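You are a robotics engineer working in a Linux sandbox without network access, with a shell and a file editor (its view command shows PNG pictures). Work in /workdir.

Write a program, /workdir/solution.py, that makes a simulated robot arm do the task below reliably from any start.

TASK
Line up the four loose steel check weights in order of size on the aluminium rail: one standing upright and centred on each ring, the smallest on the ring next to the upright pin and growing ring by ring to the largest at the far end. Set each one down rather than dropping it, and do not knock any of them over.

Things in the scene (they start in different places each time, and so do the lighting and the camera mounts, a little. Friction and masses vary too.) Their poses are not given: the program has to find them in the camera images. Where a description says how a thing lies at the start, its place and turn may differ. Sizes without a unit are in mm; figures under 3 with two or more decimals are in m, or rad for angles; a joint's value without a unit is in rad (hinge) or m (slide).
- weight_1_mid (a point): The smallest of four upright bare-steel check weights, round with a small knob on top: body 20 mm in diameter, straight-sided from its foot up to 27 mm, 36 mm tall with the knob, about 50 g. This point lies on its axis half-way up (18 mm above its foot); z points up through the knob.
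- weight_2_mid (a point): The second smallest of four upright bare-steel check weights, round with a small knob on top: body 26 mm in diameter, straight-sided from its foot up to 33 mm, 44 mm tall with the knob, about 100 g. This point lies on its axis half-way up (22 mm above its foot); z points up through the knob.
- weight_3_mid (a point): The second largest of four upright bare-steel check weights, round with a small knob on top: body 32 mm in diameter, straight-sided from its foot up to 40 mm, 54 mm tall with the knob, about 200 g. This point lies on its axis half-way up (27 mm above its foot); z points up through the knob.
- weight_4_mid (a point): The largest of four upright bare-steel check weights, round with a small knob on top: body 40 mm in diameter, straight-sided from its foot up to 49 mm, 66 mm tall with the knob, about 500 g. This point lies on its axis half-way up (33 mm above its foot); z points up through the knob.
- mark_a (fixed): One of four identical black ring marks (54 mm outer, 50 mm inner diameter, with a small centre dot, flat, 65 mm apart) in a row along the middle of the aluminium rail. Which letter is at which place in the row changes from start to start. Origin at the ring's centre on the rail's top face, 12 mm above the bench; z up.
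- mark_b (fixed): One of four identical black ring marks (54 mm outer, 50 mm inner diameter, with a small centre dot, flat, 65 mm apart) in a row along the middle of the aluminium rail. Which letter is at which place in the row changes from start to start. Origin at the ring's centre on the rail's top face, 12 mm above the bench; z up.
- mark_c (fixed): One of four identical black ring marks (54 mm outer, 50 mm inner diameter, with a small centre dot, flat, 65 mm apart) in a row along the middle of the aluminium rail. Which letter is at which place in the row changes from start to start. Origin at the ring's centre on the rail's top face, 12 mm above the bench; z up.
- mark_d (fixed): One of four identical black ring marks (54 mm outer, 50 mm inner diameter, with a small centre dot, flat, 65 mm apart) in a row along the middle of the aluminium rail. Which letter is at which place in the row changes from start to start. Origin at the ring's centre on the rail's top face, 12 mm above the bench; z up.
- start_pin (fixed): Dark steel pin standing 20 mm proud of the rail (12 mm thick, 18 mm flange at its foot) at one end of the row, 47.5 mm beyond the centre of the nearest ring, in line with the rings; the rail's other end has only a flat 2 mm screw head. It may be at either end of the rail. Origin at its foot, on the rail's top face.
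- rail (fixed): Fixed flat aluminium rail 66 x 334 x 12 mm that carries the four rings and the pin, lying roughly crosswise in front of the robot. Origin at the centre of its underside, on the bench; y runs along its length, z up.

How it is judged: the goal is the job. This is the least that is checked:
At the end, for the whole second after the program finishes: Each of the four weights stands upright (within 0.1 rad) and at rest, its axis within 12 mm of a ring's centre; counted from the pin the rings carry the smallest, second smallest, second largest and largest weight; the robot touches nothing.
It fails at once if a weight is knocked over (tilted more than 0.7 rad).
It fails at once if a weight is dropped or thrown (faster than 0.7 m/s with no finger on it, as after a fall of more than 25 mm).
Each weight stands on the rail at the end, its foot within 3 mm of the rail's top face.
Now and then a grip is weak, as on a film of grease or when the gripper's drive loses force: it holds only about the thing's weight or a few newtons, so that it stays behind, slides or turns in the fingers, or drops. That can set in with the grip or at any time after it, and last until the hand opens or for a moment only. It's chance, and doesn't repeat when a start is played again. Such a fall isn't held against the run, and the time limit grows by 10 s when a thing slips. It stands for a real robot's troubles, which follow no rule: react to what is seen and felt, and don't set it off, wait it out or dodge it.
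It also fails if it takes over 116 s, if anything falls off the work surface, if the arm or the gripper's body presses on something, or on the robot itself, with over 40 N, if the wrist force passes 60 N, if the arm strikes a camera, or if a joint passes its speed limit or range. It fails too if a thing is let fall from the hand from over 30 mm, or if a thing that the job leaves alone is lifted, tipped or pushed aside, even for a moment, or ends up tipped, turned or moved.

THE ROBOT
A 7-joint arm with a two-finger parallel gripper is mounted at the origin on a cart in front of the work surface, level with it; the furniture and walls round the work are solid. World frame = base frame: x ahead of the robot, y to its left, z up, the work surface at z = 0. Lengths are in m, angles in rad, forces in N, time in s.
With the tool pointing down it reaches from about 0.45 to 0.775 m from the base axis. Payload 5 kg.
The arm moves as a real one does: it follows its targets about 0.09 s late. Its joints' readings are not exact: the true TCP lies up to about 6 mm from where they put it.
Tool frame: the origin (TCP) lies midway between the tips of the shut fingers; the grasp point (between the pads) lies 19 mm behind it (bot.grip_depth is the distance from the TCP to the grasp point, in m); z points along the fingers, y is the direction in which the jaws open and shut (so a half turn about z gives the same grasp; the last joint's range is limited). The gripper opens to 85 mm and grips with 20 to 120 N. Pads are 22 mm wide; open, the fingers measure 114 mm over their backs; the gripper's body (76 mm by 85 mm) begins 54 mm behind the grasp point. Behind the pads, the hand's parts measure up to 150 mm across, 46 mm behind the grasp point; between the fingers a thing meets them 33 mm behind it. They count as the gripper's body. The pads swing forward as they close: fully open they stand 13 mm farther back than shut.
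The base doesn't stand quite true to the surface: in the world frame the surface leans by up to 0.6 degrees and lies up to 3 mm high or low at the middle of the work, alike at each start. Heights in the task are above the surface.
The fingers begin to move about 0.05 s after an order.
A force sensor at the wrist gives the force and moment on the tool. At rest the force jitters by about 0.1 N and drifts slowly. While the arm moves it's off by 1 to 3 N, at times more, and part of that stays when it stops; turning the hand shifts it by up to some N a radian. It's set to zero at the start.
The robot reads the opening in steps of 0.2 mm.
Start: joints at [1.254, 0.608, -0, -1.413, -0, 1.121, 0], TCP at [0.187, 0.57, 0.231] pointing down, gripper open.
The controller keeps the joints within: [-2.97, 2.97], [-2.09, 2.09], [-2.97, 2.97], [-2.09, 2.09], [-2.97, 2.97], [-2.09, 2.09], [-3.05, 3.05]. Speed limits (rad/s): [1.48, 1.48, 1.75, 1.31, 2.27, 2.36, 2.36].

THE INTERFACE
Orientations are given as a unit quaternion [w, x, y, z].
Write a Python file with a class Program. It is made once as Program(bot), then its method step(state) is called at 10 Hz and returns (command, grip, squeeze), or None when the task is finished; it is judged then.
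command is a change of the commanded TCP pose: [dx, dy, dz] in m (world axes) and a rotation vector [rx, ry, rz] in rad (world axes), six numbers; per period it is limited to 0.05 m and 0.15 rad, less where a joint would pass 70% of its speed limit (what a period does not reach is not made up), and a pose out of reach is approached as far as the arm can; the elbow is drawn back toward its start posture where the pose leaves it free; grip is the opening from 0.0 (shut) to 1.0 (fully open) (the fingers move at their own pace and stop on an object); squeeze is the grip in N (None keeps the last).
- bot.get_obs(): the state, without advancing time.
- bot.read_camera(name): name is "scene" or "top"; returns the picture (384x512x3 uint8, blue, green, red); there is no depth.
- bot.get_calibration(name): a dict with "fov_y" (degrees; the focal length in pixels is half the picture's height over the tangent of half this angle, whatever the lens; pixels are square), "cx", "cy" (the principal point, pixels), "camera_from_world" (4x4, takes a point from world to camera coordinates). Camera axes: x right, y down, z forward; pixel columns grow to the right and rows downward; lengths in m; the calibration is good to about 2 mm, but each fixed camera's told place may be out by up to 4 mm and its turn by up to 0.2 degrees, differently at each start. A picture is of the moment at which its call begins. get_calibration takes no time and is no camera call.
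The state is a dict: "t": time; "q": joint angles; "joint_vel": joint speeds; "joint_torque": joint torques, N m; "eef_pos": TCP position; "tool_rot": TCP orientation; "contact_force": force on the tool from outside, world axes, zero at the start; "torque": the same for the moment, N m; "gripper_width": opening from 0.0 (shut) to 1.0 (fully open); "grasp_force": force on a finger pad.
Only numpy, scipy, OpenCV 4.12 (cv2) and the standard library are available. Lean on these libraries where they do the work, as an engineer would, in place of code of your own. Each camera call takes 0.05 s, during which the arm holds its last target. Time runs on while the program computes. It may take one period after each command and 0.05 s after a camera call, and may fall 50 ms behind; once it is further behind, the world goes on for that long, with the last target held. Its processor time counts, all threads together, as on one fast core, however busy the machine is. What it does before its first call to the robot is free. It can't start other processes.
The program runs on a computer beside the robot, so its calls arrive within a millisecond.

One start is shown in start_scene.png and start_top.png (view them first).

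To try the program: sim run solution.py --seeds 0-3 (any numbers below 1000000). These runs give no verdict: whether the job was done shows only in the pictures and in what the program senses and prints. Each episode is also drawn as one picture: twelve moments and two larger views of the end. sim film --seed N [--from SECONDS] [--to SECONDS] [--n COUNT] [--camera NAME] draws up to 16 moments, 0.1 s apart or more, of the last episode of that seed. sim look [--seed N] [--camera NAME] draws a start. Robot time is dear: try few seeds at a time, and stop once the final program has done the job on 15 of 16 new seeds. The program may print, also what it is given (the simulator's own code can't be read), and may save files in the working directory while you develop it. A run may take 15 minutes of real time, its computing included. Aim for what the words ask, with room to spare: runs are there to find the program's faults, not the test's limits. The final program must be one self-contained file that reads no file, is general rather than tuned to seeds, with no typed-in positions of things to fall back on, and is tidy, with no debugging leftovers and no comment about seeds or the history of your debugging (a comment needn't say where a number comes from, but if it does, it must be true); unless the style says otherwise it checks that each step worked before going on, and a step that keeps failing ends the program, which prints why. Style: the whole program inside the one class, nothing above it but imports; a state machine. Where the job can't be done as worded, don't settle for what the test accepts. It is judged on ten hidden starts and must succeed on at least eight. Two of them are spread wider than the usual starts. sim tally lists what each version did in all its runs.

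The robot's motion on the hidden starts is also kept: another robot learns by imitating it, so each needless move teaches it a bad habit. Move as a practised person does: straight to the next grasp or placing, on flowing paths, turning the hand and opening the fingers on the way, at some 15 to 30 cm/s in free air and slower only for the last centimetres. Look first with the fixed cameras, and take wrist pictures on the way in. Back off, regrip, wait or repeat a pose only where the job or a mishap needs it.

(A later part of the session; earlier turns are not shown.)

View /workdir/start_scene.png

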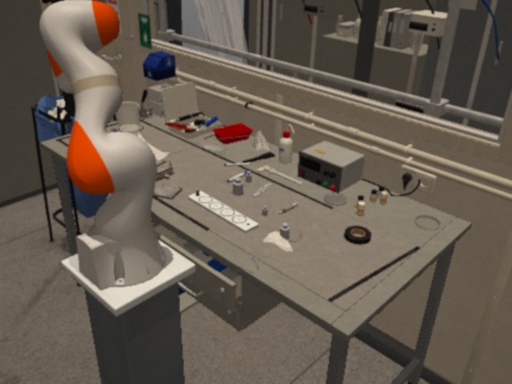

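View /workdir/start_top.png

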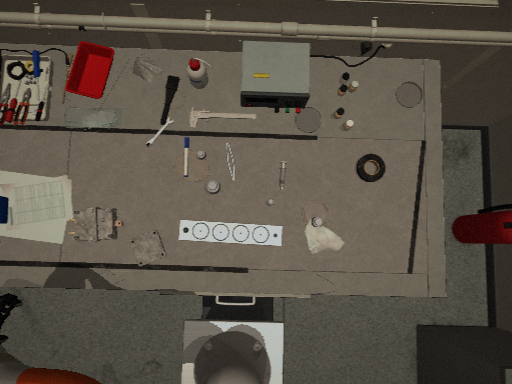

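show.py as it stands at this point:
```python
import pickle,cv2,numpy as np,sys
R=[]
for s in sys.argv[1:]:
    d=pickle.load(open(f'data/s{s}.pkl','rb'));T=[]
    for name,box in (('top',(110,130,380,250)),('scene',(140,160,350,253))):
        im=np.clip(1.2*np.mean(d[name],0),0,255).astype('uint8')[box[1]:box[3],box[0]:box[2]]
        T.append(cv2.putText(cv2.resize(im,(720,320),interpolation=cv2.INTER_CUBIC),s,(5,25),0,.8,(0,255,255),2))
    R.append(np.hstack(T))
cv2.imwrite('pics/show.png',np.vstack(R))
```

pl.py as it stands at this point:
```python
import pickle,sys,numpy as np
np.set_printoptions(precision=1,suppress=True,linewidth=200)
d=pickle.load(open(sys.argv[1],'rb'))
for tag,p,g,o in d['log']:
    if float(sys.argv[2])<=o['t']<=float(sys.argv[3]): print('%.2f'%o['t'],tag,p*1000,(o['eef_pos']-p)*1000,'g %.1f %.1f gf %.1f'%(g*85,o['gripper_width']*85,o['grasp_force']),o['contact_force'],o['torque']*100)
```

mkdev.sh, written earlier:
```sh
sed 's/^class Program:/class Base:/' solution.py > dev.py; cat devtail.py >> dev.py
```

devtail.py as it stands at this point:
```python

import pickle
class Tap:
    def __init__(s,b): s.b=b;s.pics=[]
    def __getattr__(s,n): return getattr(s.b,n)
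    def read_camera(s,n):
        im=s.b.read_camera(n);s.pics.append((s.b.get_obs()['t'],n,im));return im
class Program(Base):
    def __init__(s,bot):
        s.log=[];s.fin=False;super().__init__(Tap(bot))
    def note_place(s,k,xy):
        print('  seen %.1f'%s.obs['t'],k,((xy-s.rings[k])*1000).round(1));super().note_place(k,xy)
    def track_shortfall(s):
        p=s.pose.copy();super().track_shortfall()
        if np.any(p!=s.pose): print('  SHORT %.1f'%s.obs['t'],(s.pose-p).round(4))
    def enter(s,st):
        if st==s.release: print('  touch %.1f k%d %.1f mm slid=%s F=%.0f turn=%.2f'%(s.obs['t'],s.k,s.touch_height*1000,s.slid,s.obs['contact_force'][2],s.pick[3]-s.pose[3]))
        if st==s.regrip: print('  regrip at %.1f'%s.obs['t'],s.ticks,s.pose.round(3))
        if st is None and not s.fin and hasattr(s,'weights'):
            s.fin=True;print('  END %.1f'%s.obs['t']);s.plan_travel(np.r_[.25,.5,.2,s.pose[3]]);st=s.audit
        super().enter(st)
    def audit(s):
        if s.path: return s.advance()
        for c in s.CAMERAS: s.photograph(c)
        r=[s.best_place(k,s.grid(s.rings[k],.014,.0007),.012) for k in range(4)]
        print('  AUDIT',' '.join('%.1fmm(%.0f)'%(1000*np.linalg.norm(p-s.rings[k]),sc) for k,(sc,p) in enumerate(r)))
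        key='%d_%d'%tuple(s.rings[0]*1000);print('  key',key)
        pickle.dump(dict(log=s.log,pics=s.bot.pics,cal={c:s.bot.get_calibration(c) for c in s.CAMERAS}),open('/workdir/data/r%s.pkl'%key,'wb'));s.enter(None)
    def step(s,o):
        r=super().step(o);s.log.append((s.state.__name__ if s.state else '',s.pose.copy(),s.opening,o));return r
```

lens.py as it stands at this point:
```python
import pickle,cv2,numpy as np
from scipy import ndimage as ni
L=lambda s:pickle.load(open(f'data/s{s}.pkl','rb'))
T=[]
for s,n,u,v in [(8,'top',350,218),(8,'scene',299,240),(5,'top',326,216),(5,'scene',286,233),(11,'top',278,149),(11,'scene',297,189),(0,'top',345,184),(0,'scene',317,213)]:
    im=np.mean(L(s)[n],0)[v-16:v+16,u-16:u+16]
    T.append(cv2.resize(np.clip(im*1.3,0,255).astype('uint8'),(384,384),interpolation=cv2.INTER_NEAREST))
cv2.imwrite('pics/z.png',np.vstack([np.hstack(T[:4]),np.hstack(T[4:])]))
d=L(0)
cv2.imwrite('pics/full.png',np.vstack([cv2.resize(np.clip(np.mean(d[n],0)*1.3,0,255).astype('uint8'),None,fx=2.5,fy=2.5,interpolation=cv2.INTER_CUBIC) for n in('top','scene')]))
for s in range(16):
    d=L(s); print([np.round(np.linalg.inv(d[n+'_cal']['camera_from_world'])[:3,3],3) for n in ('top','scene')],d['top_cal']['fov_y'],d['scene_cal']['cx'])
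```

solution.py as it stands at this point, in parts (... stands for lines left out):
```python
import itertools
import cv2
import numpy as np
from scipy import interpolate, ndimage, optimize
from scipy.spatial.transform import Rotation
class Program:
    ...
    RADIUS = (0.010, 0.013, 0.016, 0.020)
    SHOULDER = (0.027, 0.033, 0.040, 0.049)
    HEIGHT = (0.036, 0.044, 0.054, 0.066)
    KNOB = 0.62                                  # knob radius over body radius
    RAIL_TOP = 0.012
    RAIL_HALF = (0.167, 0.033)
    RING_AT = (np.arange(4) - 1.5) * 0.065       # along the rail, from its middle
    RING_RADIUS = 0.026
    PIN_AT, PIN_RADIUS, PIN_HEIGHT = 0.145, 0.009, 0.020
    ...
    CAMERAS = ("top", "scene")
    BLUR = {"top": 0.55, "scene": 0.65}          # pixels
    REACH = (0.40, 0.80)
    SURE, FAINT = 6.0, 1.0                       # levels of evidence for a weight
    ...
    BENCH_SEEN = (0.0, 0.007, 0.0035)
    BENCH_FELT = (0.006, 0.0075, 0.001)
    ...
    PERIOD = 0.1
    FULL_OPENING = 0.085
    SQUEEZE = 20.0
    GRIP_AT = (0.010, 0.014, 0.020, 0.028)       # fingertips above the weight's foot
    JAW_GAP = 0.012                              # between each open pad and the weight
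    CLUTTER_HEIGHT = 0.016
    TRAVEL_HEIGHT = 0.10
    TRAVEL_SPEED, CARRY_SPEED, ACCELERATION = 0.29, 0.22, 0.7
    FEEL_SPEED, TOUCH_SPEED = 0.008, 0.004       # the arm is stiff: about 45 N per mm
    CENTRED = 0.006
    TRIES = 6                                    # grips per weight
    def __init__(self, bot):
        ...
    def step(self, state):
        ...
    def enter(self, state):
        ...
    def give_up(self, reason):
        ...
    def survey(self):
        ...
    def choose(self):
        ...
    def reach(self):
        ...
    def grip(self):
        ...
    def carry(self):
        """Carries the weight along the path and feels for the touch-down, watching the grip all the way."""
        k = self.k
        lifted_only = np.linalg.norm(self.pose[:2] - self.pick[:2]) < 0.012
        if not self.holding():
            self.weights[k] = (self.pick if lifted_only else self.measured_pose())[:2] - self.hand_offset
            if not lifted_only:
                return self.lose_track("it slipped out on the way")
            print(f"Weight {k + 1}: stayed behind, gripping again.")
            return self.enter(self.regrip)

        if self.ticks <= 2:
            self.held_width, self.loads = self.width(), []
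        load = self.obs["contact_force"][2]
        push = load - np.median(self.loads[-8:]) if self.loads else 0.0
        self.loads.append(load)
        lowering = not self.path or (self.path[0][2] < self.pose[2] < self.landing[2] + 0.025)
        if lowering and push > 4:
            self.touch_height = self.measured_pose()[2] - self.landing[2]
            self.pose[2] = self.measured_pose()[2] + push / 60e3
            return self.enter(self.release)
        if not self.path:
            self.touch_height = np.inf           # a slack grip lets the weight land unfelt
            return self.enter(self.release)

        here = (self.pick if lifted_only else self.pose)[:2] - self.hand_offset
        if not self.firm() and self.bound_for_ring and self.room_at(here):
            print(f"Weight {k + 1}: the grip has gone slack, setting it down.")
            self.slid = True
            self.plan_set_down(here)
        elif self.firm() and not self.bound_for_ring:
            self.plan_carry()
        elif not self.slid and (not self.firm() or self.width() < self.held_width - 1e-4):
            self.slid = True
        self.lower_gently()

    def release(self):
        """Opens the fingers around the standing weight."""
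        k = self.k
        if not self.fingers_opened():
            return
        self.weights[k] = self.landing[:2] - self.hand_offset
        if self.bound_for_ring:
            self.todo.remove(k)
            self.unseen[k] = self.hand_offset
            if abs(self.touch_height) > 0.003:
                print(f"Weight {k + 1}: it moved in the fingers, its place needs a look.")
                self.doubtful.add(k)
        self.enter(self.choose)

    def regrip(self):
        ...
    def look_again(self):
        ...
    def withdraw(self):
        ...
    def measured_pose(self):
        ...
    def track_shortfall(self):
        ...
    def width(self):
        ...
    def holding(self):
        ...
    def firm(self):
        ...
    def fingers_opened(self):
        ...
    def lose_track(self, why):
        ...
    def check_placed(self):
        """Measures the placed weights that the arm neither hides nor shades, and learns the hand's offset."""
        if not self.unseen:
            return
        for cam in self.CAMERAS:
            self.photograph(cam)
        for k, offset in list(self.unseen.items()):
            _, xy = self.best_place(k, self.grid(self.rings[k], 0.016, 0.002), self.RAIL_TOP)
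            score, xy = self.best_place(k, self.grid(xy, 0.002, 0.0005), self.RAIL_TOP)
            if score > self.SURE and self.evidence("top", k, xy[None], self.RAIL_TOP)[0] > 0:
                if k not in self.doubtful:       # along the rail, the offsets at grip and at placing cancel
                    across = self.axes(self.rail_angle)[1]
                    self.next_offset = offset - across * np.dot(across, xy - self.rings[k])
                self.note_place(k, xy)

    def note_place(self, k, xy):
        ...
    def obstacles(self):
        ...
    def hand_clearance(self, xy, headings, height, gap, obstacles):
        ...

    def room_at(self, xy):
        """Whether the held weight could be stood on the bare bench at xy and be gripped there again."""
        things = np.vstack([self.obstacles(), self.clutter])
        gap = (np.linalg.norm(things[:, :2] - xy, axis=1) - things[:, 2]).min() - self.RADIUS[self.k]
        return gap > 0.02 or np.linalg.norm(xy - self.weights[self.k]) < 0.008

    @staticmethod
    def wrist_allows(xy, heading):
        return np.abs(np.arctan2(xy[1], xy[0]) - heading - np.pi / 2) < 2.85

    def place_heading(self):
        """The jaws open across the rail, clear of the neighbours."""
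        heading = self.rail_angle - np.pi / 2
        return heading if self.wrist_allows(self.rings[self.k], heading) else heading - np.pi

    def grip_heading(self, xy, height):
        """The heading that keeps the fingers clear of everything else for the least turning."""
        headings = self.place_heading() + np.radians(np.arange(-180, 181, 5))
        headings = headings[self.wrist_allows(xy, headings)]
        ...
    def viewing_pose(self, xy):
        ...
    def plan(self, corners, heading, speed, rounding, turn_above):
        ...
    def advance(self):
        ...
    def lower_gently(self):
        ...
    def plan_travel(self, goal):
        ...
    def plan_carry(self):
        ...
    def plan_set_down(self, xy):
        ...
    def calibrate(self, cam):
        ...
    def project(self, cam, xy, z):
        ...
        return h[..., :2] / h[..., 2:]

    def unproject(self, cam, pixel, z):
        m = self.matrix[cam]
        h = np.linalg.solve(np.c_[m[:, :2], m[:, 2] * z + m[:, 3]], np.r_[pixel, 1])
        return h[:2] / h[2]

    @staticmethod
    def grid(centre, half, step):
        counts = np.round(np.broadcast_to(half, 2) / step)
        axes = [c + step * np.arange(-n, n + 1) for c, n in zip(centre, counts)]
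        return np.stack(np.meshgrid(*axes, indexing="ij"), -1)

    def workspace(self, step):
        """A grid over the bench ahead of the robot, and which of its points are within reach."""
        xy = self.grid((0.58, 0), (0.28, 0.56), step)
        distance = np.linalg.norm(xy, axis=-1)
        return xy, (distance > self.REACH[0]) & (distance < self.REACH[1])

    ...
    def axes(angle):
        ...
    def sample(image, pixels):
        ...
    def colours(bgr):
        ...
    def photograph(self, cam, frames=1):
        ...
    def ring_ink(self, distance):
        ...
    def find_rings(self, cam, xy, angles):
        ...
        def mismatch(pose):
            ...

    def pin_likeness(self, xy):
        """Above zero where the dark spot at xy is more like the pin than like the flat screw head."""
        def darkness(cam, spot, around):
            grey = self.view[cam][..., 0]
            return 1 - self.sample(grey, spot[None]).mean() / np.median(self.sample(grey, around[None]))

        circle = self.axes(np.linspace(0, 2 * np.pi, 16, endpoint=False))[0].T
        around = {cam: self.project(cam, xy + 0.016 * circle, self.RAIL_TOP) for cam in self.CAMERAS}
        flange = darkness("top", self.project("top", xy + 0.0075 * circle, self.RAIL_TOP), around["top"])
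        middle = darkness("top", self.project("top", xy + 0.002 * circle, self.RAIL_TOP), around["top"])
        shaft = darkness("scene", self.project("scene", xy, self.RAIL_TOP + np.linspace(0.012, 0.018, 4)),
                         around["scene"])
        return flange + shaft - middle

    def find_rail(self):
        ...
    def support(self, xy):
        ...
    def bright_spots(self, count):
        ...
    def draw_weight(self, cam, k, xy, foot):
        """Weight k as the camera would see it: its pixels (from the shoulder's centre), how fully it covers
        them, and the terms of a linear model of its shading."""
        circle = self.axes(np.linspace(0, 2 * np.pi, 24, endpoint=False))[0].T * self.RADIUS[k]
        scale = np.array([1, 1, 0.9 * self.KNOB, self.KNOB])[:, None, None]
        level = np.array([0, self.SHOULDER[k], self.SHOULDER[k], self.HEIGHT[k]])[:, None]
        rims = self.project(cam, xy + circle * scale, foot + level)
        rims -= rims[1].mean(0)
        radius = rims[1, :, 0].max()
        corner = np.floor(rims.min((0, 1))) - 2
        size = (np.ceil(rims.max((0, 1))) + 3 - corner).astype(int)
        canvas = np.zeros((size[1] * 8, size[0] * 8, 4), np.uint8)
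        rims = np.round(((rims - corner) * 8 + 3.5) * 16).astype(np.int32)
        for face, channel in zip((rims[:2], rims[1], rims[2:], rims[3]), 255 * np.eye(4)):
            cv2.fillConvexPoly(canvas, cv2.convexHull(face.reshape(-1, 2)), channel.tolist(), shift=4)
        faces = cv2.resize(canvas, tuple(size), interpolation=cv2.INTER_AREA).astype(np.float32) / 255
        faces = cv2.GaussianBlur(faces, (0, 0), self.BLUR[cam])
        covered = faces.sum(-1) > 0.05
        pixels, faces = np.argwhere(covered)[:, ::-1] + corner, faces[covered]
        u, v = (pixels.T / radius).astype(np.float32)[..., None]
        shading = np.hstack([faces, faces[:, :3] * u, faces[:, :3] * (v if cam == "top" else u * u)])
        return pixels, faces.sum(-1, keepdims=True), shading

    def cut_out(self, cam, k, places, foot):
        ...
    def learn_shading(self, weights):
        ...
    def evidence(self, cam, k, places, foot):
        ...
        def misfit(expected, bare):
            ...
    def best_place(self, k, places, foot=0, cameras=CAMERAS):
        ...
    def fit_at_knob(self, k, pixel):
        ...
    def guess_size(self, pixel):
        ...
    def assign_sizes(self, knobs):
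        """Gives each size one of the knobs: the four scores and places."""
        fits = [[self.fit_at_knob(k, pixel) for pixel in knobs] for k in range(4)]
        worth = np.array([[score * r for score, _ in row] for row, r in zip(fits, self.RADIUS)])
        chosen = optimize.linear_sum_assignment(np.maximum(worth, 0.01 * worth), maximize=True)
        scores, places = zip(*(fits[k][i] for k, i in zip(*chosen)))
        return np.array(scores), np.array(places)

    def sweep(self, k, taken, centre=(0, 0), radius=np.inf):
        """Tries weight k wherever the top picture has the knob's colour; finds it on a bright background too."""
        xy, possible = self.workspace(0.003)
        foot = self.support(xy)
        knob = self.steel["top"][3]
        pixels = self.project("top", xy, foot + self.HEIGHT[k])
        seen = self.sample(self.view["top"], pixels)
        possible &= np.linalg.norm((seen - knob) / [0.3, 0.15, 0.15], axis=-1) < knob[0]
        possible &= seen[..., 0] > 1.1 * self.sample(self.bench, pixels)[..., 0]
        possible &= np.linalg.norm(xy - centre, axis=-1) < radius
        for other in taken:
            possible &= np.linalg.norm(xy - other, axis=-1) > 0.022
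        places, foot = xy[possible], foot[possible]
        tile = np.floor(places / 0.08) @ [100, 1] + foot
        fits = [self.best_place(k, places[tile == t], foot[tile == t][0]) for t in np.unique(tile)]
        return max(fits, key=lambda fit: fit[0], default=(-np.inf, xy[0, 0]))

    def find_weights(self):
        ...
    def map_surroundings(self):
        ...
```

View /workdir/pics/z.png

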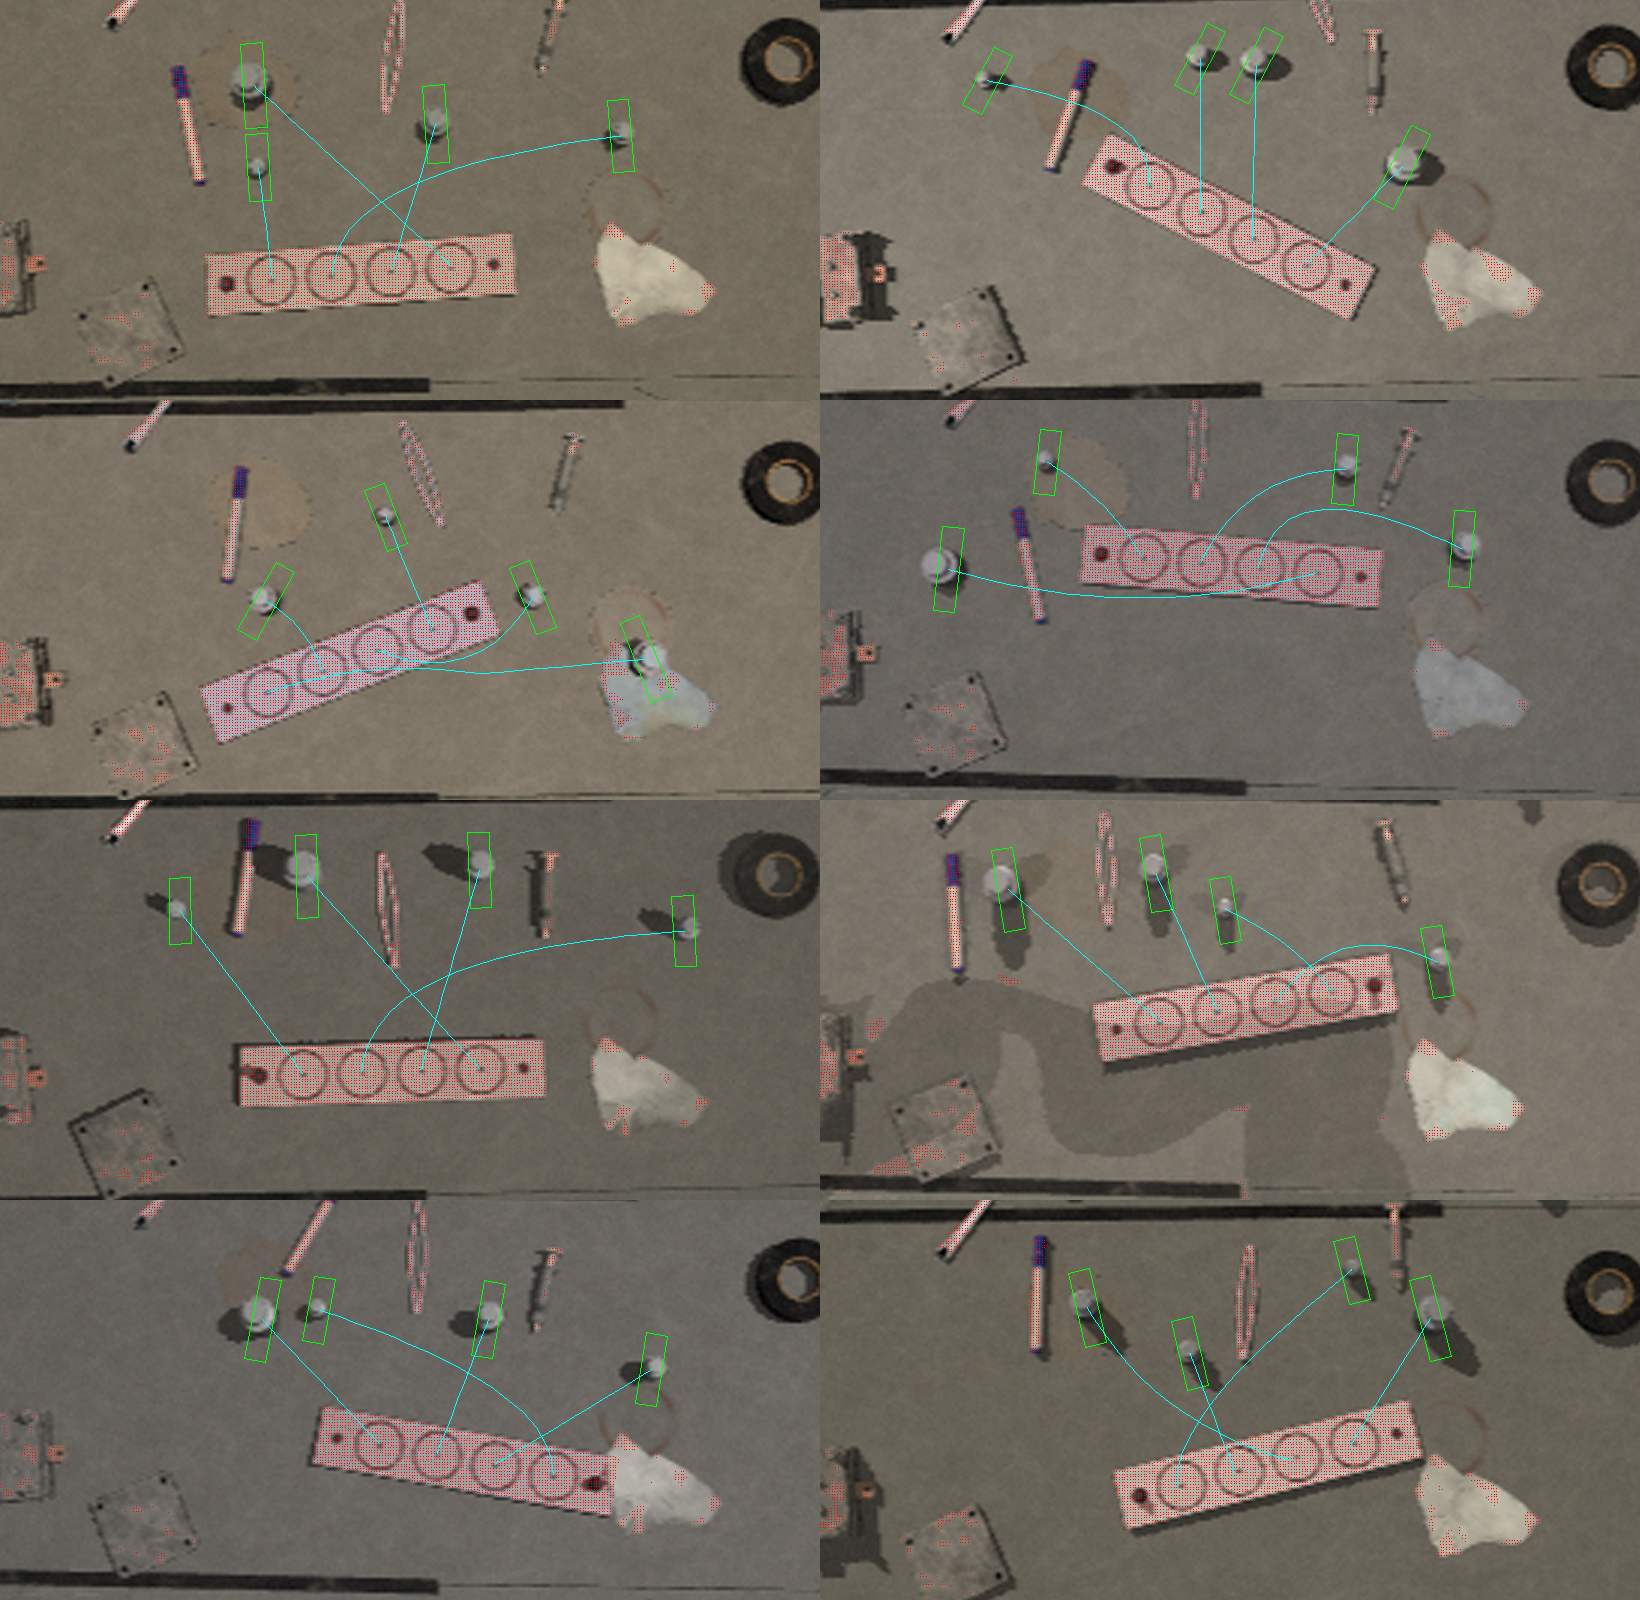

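```bash
cd /workdir; bash mkdev.sh; sim run dev.py --seeds 4-7; python3 show.py 26 34 39
```

View /workdir/pics/show.png

```text
seed 4: ran (42.48 s, 0.58 s of it while the program computed)
  peaks (forces smoothed over 0.04 s; joint_speed as a share of its limit): {'wrist_N': 17.7, 'joint_speed': 0.61}
  printed:
      touch 7.9 k3 -0.5 mm slid=False F=12 turn=0.00
      seen 10.3 3 [-13.   -6.5]
      touch 14.3 k2 0.1 mm slid=False F=6 turn=-0.61
      touch 19.0 k3 0.0 mm slid=False F=7 turn=0.00
      seen 21.1 2 [1.5 2.5]
      seen 21.1 3 [6. 6.]
      touch 24.9 k1 0.1 mm slid=False F=6 turn=0.00
      seen 26.9 1 [ 2. -1.]
      touch 29.9 k3 0.0 mm slid=False F=13 turn=0.00
      seen 32.6 3 [0. 2.]
      touch 36.4 k0 -0.2 mm slid=False F=16 turn=0.00
    All four weights are placed.
      END 37.5
      AUDIT 1.0mm(12) 2.5mm(15) 7.5mm(17) 2.1mm(23)
      key 472_-195
seed 5: ran (34.06 s, 0.86 s of it while the program computed)
  peaks (forces smoothed over 0.04 s; joint_speed as a share of its limit): {'wrist_N': 41.35, 'joint_speed': 0.59}
  printed:
      touch 9.8 k3 0.1 mm slid=False F=-0 turn=-0.00
      touch 15.4 k2 3.6 mm slid=False F=39 turn=-0.87
    Weight 3: it moved in the fingers, its place needs a look.
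      seen 17.9 3 [-0.5  1. ]
      seen 17.9 2 [-0.5  2.5]
      touch 21.9 k1 -0.1 mm slid=False F=18 turn=0.00
      touch 28.4 k0 inf mm slid=False F=2 turn=0.00
    Weight 1: it moved in the fingers, its place needs a look.
      seen 30.4 0 [0.8 0.3]
    All four weights are placed.
      END 30.4
      AUDIT 1.6mm(12) 0.7mm(12) 2.8mm(16) 1.4mm(18)
      key 499_-36
seed 6: ran (32.88 s, 0.58 s of it while the program computed)
  peaks (forces smoothed over 0.04 s; joint_speed as a share of its limit): {'wrist_N': 14.75, 'joint_speed': 0.6}
  printed:
      touch 8.2 k3 -0.5 mm slid=False F=11 turn=0.00
      seen 10.4 3 [1.5 0. ]
      touch 15.0 k2 -0.3 mm slid=False F=8 turn=0.00
      seen 17.2 2 [-1.5 -0.5]
      touch 21.8 k1 inf mm slid=False F=3 turn=0.00
    Weight 2: it moved in the fingers, its place needs a look.
      seen 24.2 1 [ 1.  -0.5]
      touch 27.6 k0 0.9 mm slid=False F=14 turn=0.00
    All four weights are placed.
      END 28.7
      AUDIT 0.7mm(8) 1.0mm(11) 0.7mm(13) 1.4mm(18)
      key 564_78
seed 7: ran (35.15 s, 0.95 s of it while the program computed)
  peaks (forces smoothed over 0.04 s; joint_speed as a share of its limit): {'wrist_N': 32.8, 'joint_speed': 0.5}
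  printed:
      touch 8.2 k3 0.1 mm slid=False F=6 turn=0.00
      seen 11.3 3 [1.5 0. ]
      touch 16.7 k2 1.4 mm slid=True F=29 turn=0.00
      seen 19.1 2 [ 0.  -0.5]
      touch 23.7 k1 -0.1 mm slid=False F=16 turn=0.00
      seen 26.1 1 [0.5 0.5]
      touch 30.1 k0 0.1 mm slid=False F=10 turn=0.26
    All four weights are placed.
      END 31.2
      AUDIT 0.7mm(10) 0.0mm(13) 0.7mm(18) 1.4mm(21)
      key 477_106
seed 4 drawn, picture: /workdir/pics/film_58_4.png
seed 5 drawn, picture: /workdir/pics/film_58_5.png
seed 6 drawn, picture: /workdir/pics/film_58_6.png
seed 7 drawn, picture: /workdir/pics/film_58_7.png
4 run
```

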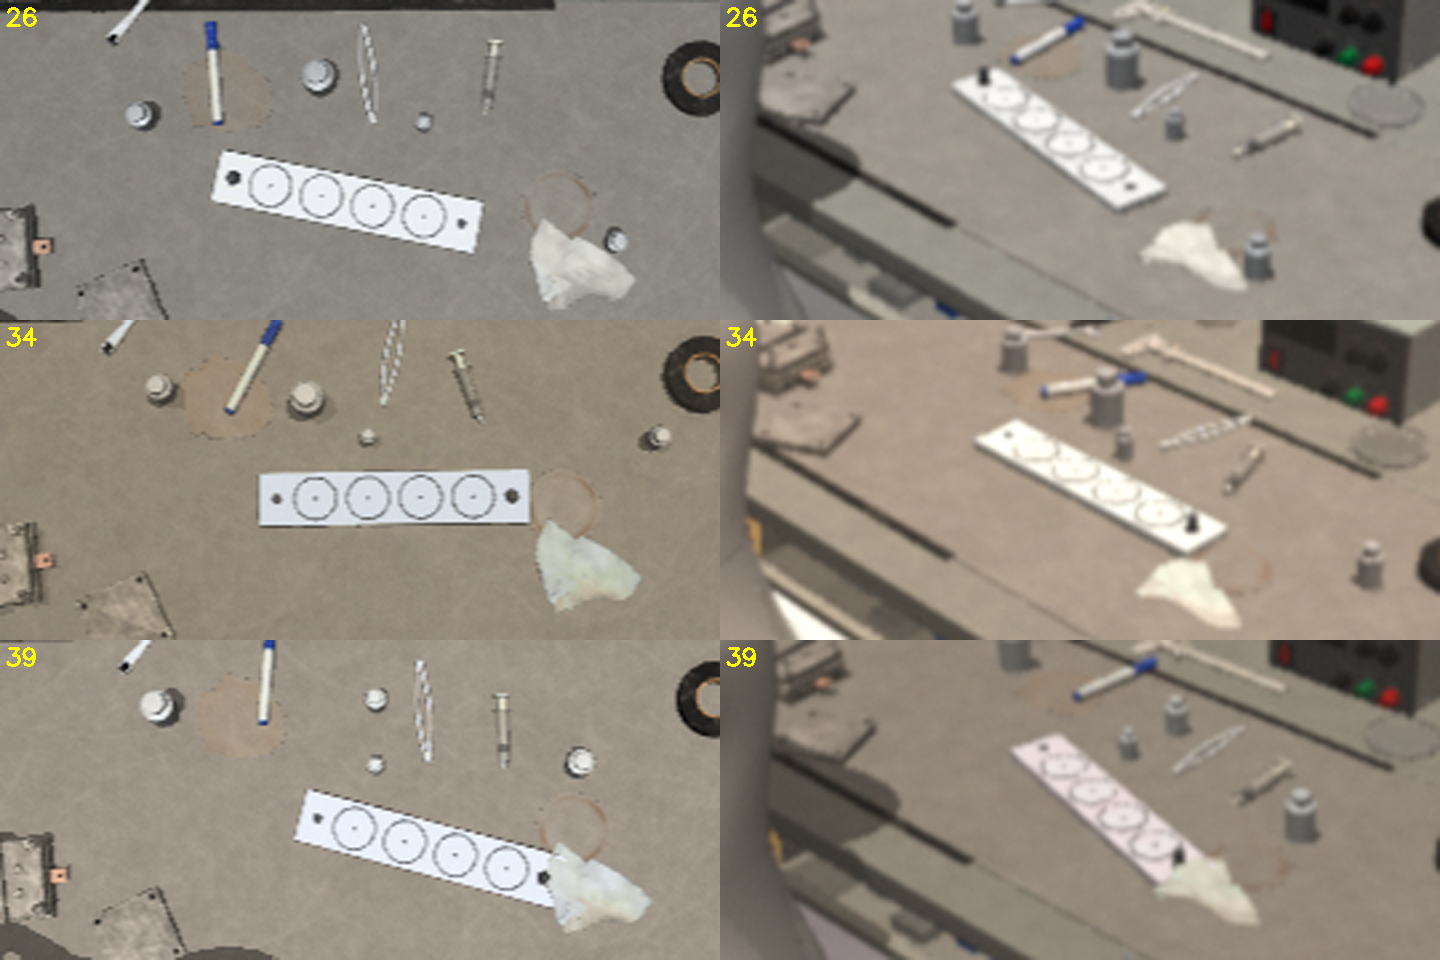

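```bash
cd /workdir; cat > pl.py <<'E'
import pickle,sys,numpy as np
np.set_printoptions(precision=1,suppress=True,linewidth=200)
d=pickle.load(open('data/r%s.pkl'%sys.argv[1],'rb'))
for tag,p,g,o in d['log']:
    if float(sys.argv[2])<=o['t']<=float(sys.argv[3]): print('%.2f'%o['t'],tag,p[:3]*1000,'g %.0f %.1f gf %.1f'%(g*1000,o['gripper_width']*85,o['grasp_force']),o['contact_force'])
E
python3 pl.py 564_78 17 22.2; python3 pl.py 499_-36 26.8 28.8
cat > pp.py <<'E'
import pickle,sys,numpy as np,cv2
R=[]
for k in sys.argv[1:]:
    P=pickle.load(open('data/r%s.pkl'%k,'rb'))['pics'][4:]
    for a,b in zip(P[::2],P[1::2]):
        R.append(cv2.putText(np.hstack([cv2.resize(a[2][130:270,130:370],(480,280),interpolation=cv2.INTER_CUBIC),cv2.resize(b[2][150:255,170:305],(360,280),interpolation=cv2.INTER_CUBIC)]),'%.1f'%a[0],(5,20),0,.7,(0,255,255),2))
if len(R)%2:R.append(R[0]*0)
cv2.imwrite('pics/z.png',np.vstack([np.hstack(R[i:i+2]) for i in range(0,len(R),2)]))
E
python3 pp.py 472_-195 499_-36
```

View /workdir/pics/z.png

```text
17.07 grip [ 668.6 -144.3   14. ] g 42 50.0 gf 0.0 [-0.6  0.2  0.3]
17.18 grip [ 668.6 -144.3   14. ] g 34 44.1 gf 0.0 [-0.4  0.3 -0.6]
17.38 grip [ 668.6 -144.3   14. ] g 26 36.1 gf 0.0 [-0.4  0.3  0.3]
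17.48 grip [ 668.6 -144.3   14. ] g 20 28.2 gf 0.0 [-0.4  0.4 -0.1]
17.57 carry [ 668.6 -144.3   18.6] g 20 24.9 gf 20.3 [-0.5  0.4  1.9]
17.68 carry [ 668.6 -144.3   29.9] g 20 24.9 gf 20.0 [-1.   0.  -2.3]
17.77 carry [ 668.5 -143.3   45.7] g 20 24.9 gf 20.0 [ 0.1 -0.1 -1.8]
17.88 carry [ 668.  -137.4   54.6] g 20 24.9 gf 20.0 [ 0.6 -0.  -1.3]
17.98 carry [ 666.5 -123.2   56.9] g 20 24.9 gf 20.0 [-0.6 -1.2  0.3]
18.07 carry [ 662.7 -102.9   57. ] g 20 24.9 gf 20.0 [ 0.3 -1.9  0.8]
18.18 carry [656.4 -82.2  57. ] g 20 24.9 gf 20.0 [ 0.4 -2.  -0.3]
18.27 carry [647.5 -62.4  57. ] g 20 24.9 gf 20.0 [ 0.2 -0.3 -1.1]
18.38 carry [636. -44.  57.] g 20 24.9 gf 20.0 [-0.   0.1 -1.2]
18.48 carry [622.1 -27.5  57. ] g 20 24.9 gf 20.0 [ 0.3  0.8 -0.6]
18.57 carry [606.1 -12.9  57. ] g 20 24.9 gf 20.0 [ 0.5  0.5 -1.4]
18.68 carry [588.7  -0.6  57. ] g 20 24.9 gf 20.0 [ 0.5 -0.3 -0.4]
18.77 carry [573.1   8.3  56.4] g 20 24.9 gf 20.0 [0.6 0.8 0.2]
18.88 carry [563.7  13.   51.8] g 20 24.9 gf 20.0 [-1.1  0.1 -1.3]
18.98 carry [560.8  14.4  42. ] g 20 24.9 gf 20.0 [-1.3  0.6  0.3]
19.07 carry [560.5  14.5  39.1] g 20 24.9 gf 20.0 [-1.5  0.6  0.5]
19.18 carry [560.5  14.5  38.2] g 20 24.9 gf 20.0 [-1.   0.8 -1.6]
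19.27 carry [560.5  14.5  37.4] g 20 24.9 gf 20.0 [-0.3 -0.1 -1.4]
19.38 carry [560.5  14.5  36.6] g 20 24.9 gf 20.0 [-0.1  0.1 -0.7]
19.48 carry [560.5  14.5  35.8] g 20 24.9 gf 20.0 [-0.3 -0.  -0.6]
19.57 carry [560.5  14.5  35. ] g 20 24.9 gf 20.0 [-0.2 -0.  -0.5]
19.68 carry [560.5  14.5  34.2] g 20 24.9 gf 20.0 [ 0.   0.  -0.7]
19.77 carry [560.5  14.5  33.4] g 20 24.9 gf 20.0 [-0.2 -0.  -0.5]
19.88 carry [560.5  14.5  32.6] g 20 24.9 gf 20.0 [ 0.   0.1 -0.7]
19.98 carry [560.5  14.5  31.8] g 20 24.9 gf 20.0 [-0.4  0.2 -0.6]
20.07 carry [560.5  14.5  31. ] g 20 24.9 gf 20.0 [-0.3  0.5 -0.7]
20.18 carry [560.5  14.5  30.2] g 20 24.9 gf 20.0 [-0.2  0.5 -0.4]
20.27 carry [560.5  14.5  29.4] g 20 24.9 gf 20.0 [-0.8  0.3 -0.6]
20.38 carry [560.5  14.5  28.6] g 20 24.9 gf 20.0 [-0.6  0.2 -0.8]
20.48 carry [560.5  14.5  27.8] g 20 24.9 gf 20.0 [-0.3  0.4 -0.6]
20.57 carry [560.5  14.5  27. ] g 20 24.9 gf 20.0 [-0.1 -0.3 -0.1]
20.68 carry [560.5  14.5  26.6] g 20 24.9 gf 20.0 [-0.6 -0.  -0.8]
20.77 carry [560.5  14.5  26.2] g 20 24.9 gf 20.0 [-0.1 -0.  -0.7]
20.88 carry [560.5  14.5  25.8] g 20 24.9 gf 20.0 [-0.5 -0.1 -0.7]
20.98 carry [560.5  14.5  25.4] g 20 24.9 gf 20.0 [-0.5  0.1 -0.9]
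21.07 carry [560.5  14.5  25. ] g 20 24.9 gf 20.4 [-0.3 -0.2  1.7]
21.18 carry [560.5  14.5  24.6] g 20 24.9 gf 20.9 [-0.4 -0.1  2. ]
21.27 carry [560.5  14.5  24.2] g 20 24.9 gf 21.3 [-0.1  0.   2.2]
21.38 carry [560.5  14.5  23.8] g 20 24.9 gf 21.7 [0.  0.  2.7]
21.48 carry [560.5  14.5  23.4] g 20 24.9 gf 22.0 [-0.4  0.   2.7]
21.57 carry [560.5  14.5  23. ] g 20 24.9 gf 22.3 [-0.4  0.   2.8]
21.68 carry [560.5  14.5  23. ] g 20 24.9 gf 22.6 [0.  0.1 2.7]
21.77 release [560.5  14.5  23. ] g 50 24.9 gf 22.9 [-0.4  0.   2.9]
21.88 release [560.5  14.5  23. ] g 50 30.8 gf 0.0 [-0.2  0.   0.5]
21.98 reach [560.5  14.5  27.4] g 50 45.5 gf 0.0 [-0.5  0.1  0.4]
22.07 reach [560.5  14.6  38. ] g 50 50.0 gf 0.0 [-0.8  0.2 -0.6]
22.18 reach [560.5  14.6  55.1] g 50 50.0 gf 0.0 [-0.6  0.2 -0.9]
26.85 carry [499.5 -36.   26.1] g 14 18.8 gf 20.5 [ 0.1  0.  -0.5]
26.95 carry [499.5 -36.   25.3] g 14 18.8 gf 20.5 [-0. -0. -0.]
27.05 carry [499.5 -36.   24.5] g 14 18.8 gf 20.5 [ 0.5 -0.5 -0.8]
27.15 carry [499.5 -36.   23.7] g 14 18.8 gf 20.5 [ 0.6 -0.1 -0.4]
27.25 carry [499.5 -36.   22.9] g 14 18.8 gf 20.5 [-0.4 -0.6 -0.5]
27.35 carry [499.5 -36.   22.5] g 14 18.8 gf 20.5 [-0.  -0.3 -0.4]
27.45 carry [499.5 -36.   22.1] g 14 18.8 gf 20.5 [-0.  -0.2 -0.4]
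27.55 carry [499.5 -36.   21.7] g 14 18.8 gf 20.5 [-0.2 -0.4 -0.3]
27.65 carry [499.5 -36.   21.3] g 14 18.8 gf 20.8 [-0.4 -0.5  2.5]
27.75 carry [499.5 -36.   20.9] g 14 18.8 gf 21.1 [-0.1 -0.4  2.4]
27.85 carry [499.5 -36.   20.5] g 14 18.8 gf 21.4 [-0.1 -0.5  2.1]
27.95 carry [499.5 -36.   20.1] g 14 18.8 gf 21.7 [-0.1 -0.5  2.1]
28.05 carry [499.5 -36.   19.7] g 14 18.8 gf 21.9 [-0.1 -0.1  2.3]
28.15 carry [499.5 -36.   19.3] g 14 18.8 gf 22.3 [-0.2 -0.6  2.1]
28.25 carry [499.5 -36.   19. ] g 14 18.8 gf 22.6 [ 0.3 -0.2  2. ]
28.35 release [499.5 -36.   19. ] g 44 18.8 gf 22.8 [ 0.1 -0.2  2.1]
28.45 release [499.5 -36.   19. ] g 44 24.7 gf 0.0 [ 0.1 -0.3  0.1]
28.55 look_again [499.5 -36.   23.4] g 44 39.6 gf 0.0 [-0.3 -0.4  0. ]
28.65 look_again [499.5 -36.   34.1] g 44 44.1 gf 0.0 [-0.6 -0.4 -0.7]
28.75 look_again [499.5 -36.   51.1] g 44 44.1 gf 0.0 [-0.8 -0.3 -0.9]
```

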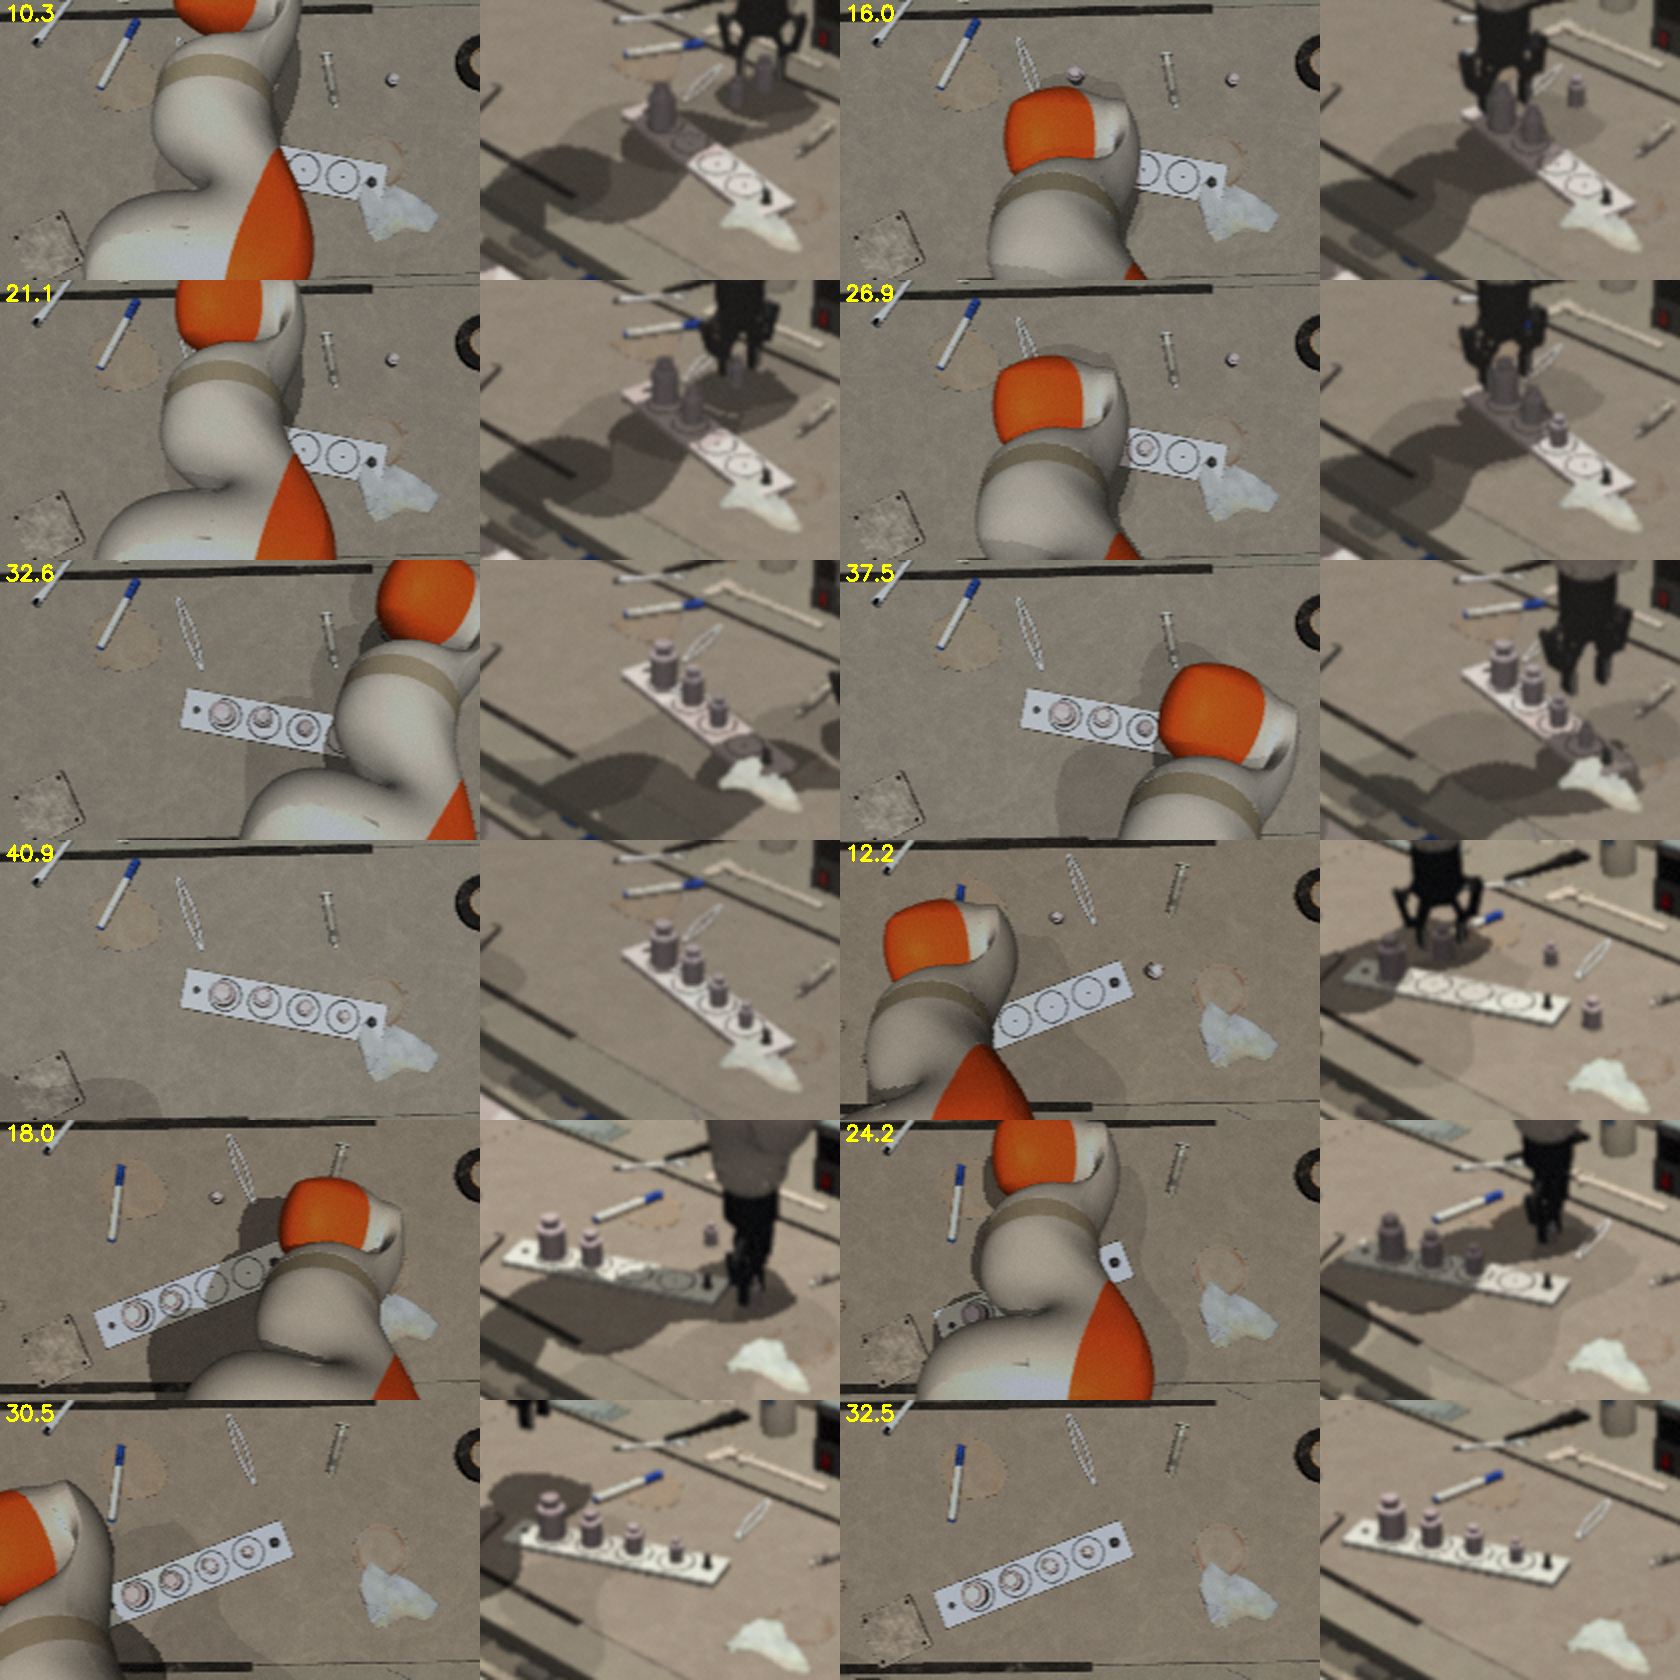

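```bash
cd /workdir; python3 - <<'E'
s=open('solution.py').read()
def rep(a,b):
    global s
    assert s.count(a)==1,a
    s=s.replace(a,b)
rep("""            self.opening = 2 * (self.RADIUS[k] + self.JAW_GAP) if self.pose[2] < self.TRAVEL_HEIGHT and \\
                self.width() < 2 * (self.RADIUS[k] + self.JAW_GAP) else self.opening
""","")
rep("""        load = self.obs["contact_force"][2]
        push = load - np.median(self.loads[-8:]) if self.loads else 0.0
        self.loads.append(load)
""","""        self.loads.append((self.obs["contact_force"][2], self.obs["grasp_force"]))
        push, pinch = self.loads[-1] - np.median(self.loads[-9:], axis=0)
        landed = push > 4 or (push > 1.2 and 0.5 < pinch < 3)      # a greasy weight slides up and wedges the pads
""")
rep("""        if lowering and push > 4:
            self.touch_height = self.measured_pose()[2] - self.landing[2]
            self.pose[2] = self.measured_pose()[2] + push / 60e3
            return self.enter(self.release)
        if not self.path:
            self.touch_height = np.inf           # a slack grip lets the weight land unfelt
            return self.enter(self.release)
""","""        if (lowering and landed) or not self.path:                 # in a slack grip it lands unfelt
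            self.touch_height = self.measured_pose()[2] - self.landing[2]
            self.pose[2] = self.measured_pose()[2] + push / 60e3
            return self.enter(self.release)
""")
rep("lowering = not self.path or (self.path[0][2] < self.pose[2] < self.landing[2] + 0.025)","lowering = np.linalg.norm(self.pose[:2] - self.landing[:2]) < 0.005")
rep("abs(self.touch_height) > 0.003","abs(self.touch_height) > 0.0025")
rep("""            if score > self.SURE and self.evidence("top", k, xy[None], self.RAIL_TOP)[0] > 0:""","""            if score > self.SURE and self.in_plain_view(k, xy[None])[0]:""")
rep("""        places, foot = xy[possible], foot[possible]
""","""        if np.isfinite(radius) and possible.any():
            possible[possible] = self.in_plain_view(k, xy[possible])
        places, foot = xy[possible], foot[possible]
""")
rep("""    def sweep(""","""    def in_plain_view(self, k, places):
        \"\"\"Whether the surroundings of weight k at each place look as at the start, with no arm or shadow on them.\"\"\"
        circle = self.circle(24) * (self.RADIUS[k] + 0.012)
        pixels = self.project("top", places[:, None] + circle, self.support(places)[:, None] + self.HEIGHT[k] / 2)
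        now, before = self.sample(self.view["top"], pixels), self.sample(self.background["top"], pixels)
        return (np.linalg.norm(now - before, axis=-1) < 0.15 * before[..., 0]).mean(1) > 0.6

    def sweep(""")
rep("""    @staticmethod
    def sample(""","""    @staticmethod
    def circle(count):
        turn = np.linspace(0, 2 * np.pi, count, endpoint=False)
        return np.c_[np.cos(turn), np.sin(turn)]

    @staticmethod
    def sample(""")
rep("self.axes(np.linspace(0, 2 * np.pi, 16, endpoint=False))[0].T","self.circle(16)")
rep("self.axes(np.linspace(0, 2 * np.pi, 24, endpoint=False))[0].T","self.circle(24)")
open('solution.py','w').write(s)
E
bash mkdev.sh; sim run dev.py --seeds 8-15 | grep -v drawn
```

```text
seed 8: ran (35.75 s, 0.55 s of it while the program computed)
  peaks (forces smoothed over 0.04 s; joint_speed as a share of its limit): {'wrist_N': 25.21, 'joint_speed': 0.59}
  printed:
      touch 9.3 k3 -0.5 mm slid=False F=20 turn=0.00
      seen 12.7 3 [ 2.  -0.5]
      touch 17.9 k2 -0.6 mm slid=False F=10 turn=0.00
      touch 24.0 k1 -0.1 mm slid=False F=23 turn=0.00
      touch 30.7 k0 0.0 mm slid=False F=11 turn=0.00
    All four weights are placed.
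      END 31.8
      AUDIT 0.7mm(9) 1.0mm(14) 0.7mm(18) 1.6mm(22)
      key 451_62
seed 9: ran (37.89 s, 0.59 s of it while the program computed)
  peaks (forces smoothed over 0.04 s; joint_speed as a share of its limit): {'wrist_N': 12.88, 'joint_speed': 0.59}
  printed:
      touch 7.5 k3 -0.3 mm slid=False F=5 turn=0.00
      seen 10.5 3 [5.5 2.5]
      touch 15.1 k2 -0.2 mm slid=False F=7 turn=0.00
      touch 19.7 k3 0.2 mm slid=False F=1 turn=0.00
      touch 26.0 k1 -2.9 mm slid=True F=2 turn=0.44
    Weight 2: it moved in the fingers, its place needs a look.
      seen 28.4 2 [-0.5  0. ]
      seen 28.4 3 [-0.5  0. ]
      seen 28.4 1 [0.5 0. ]
      touch 32.0 k0 -0.2 mm slid=False F=12 turn=0.00
    All four weights are placed.
      END 33.1
      AUDIT 0.0mm(10) 0.7mm(14) 0.7mm(15) 0.0mm(20)
      key 630_-85
seed 10: ran (32.83 s, 0.53 s of it while the program computed)
  peaks (forces smoothed over 0.04 s; joint_speed as a share of its limit): {'wrist_N': 22.35, 'joint_speed': 0.59}
  printed:
      touch 7.2 k3 0.0 mm slid=False F=-0 turn=0.00
      touch 13.1 k2 0.1 mm slid=False F=4 turn=-0.79
      seen 16.3 3 [2.5 0. ]
      seen 16.3 2 [3. 1.]
      touch 21.2 k1 -0.6 mm slid=False F=8 turn=0.00
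      touch 27.2 k0 -0.1 mm slid=False F=21 turn=0.00
    All four weights are placed.
      END 28.3
      AUDIT 1.6mm(7) 0.7mm(10) 3.1mm(13) 2.8mm(16)
      key 482_-55
seed 11: ran (35.99 s, 0.59 s of it while the program computed)
  peaks (forces smoothed over 0.04 s; joint_speed as a share of its limit): {'wrist_N': 31.78, 'joint_speed': 0.58}
  printed:
      touch 8.5 k3 0.2 mm slid=False F=10 turn=0.00
      seen 10.7 3 [-5.   2.5]
      touch 14.9 k2 -0.2 mm slid=False F=12 turn=0.00
      touch 22.3 k1 1.2 mm slid=True F=27 turn=0.00
      touch 30.1 k0 -0.1 mm slid=False F=18 turn=0.00
    All four weights are placed.
      END 31.2
      AUDIT 1.4mm(6) 1.0mm(6) 1.0mm(6) 4.4mm(10)
      key 405_-158
seed 12: ran (33.61 s, 0.81 s of it while the program computed)
  peaks (forces smoothed over 0.04 s; joint_speed as a share of its limit): {'wrist_N': 14.87, 'joint_speed': 0.6}
  printed:
      touch 7.7 k3 0.1 mm slid=False F=3 turn=0.00
      seen 10.3 3 [ 2.  -0.5]
    Weight 3: stayed behind, gripping again.
      regrip at 11.1 5 [ 0.682 -0.18   0.063  0.052]
      touch 16.0 k2 -0.1 mm slid=False F=12 turn=0.00
      touch 21.9 k1 -0.1 mm slid=False F=13 turn=0.00
      seen 24.2 2 [0. 2.]
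      seen 24.2 1 [0. 1.]
      touch 27.8 k0 -0.2 mm slid=False F=14 turn=-0.52
    All four weights are placed.
      END 28.9
      AUDIT 1.4mm(7) 0.7mm(8) 2.2mm(10) 2.2mm(13)
      key 563_-112
seed 13: ran (33.46 s, 0.56 s of it while the program computed)
  peaks (forces smoothed over 0.04 s; joint_speed as a share of its limit): {'wrist_N': 19.12, 'joint_speed': 0.6}
  printed:
      touch 8.3 k3 0.1 mm slid=False F=7 turn=0.00
      seen 10.7 3 [2.5 0.5]
      touch 14.7 k2 -0.1 mm slid=False F=17 turn=0.00
      seen 17.3 2 [ 0.5 -0.5]
      touch 22.1 k1 -0.2 mm slid=False F=9 turn=0.00
      seen 24.7 1 [0.5 0.5]
      touch 28.6 k0 -0.4 mm slid=False F=8 turn=0.00
    All four weights are placed.
      END 29.7
      AUDIT 0.7mm(7) 0.0mm(10) 0.7mm(12) 2.1mm(16)
      key 471_132
seed 14: ran (36.1 s, 0.6 s of it while the program computed)
  peaks (forces smoothed over 0.04 s; joint_speed as a share of its limit): {'wrist_N': 26.48, 'joint_speed': 0.59}
  printed:
      touch 8.4 k3 0.1 mm slid=False F=9 turn=0.00
      seen 11.2 3 [-0.5 -2. ]
      touch 15.5 k2 -0.2 mm slid=False F=15 turn=0.00
      touch 22.5 k1 0.1 mm slid=False F=4 turn=0.00
      touch 30.9 k0 -0.8 mm slid=False F=25 turn=0.00
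      seen 32.0 2 [ 1.5 -1. ]
    All four weights are placed.
      END 32.0
      AUDIT 0.7mm(7) 1.6mm(8) 1.6mm(12) 1.4mm(14)
      key 418_43
seed 15: ran (34.38 s, 0.57 s of it while the program computed)
  peaks (forces smoothed over 0.04 s; joint_speed as a share of its limit): {'wrist_N': 10.01, 'joint_speed': 0.61}
  printed:
      touch 8.0 k3 -0.3 mm slid=False F=5 turn=0.00
      seen 10.1 3 [ 0.5 -3. ]
    Weight 3: stayed behind, gripping again.
      regrip at 10.8 5 [ 0.532 -0.006  0.063  0.107]
      touch 15.1 k2 0.1 mm slid=False F=4 turn=0.00
      touch 21.4 k1 0.1 mm slid=False F=5 turn=0.00
      seen 24.4 1 [ 2.  -0.5]
      touch 29.4 k0 -0.7 mm slid=False F=2 turn=0.00
      seen 30.4 2 [1.5 1.5]
    All four weights are placed.
      END 30.4
      AUDIT 0.0mm(9) 2.2mm(11) 2.0mm(13) 2.5mm(15)
      key 426_96
8 run
```

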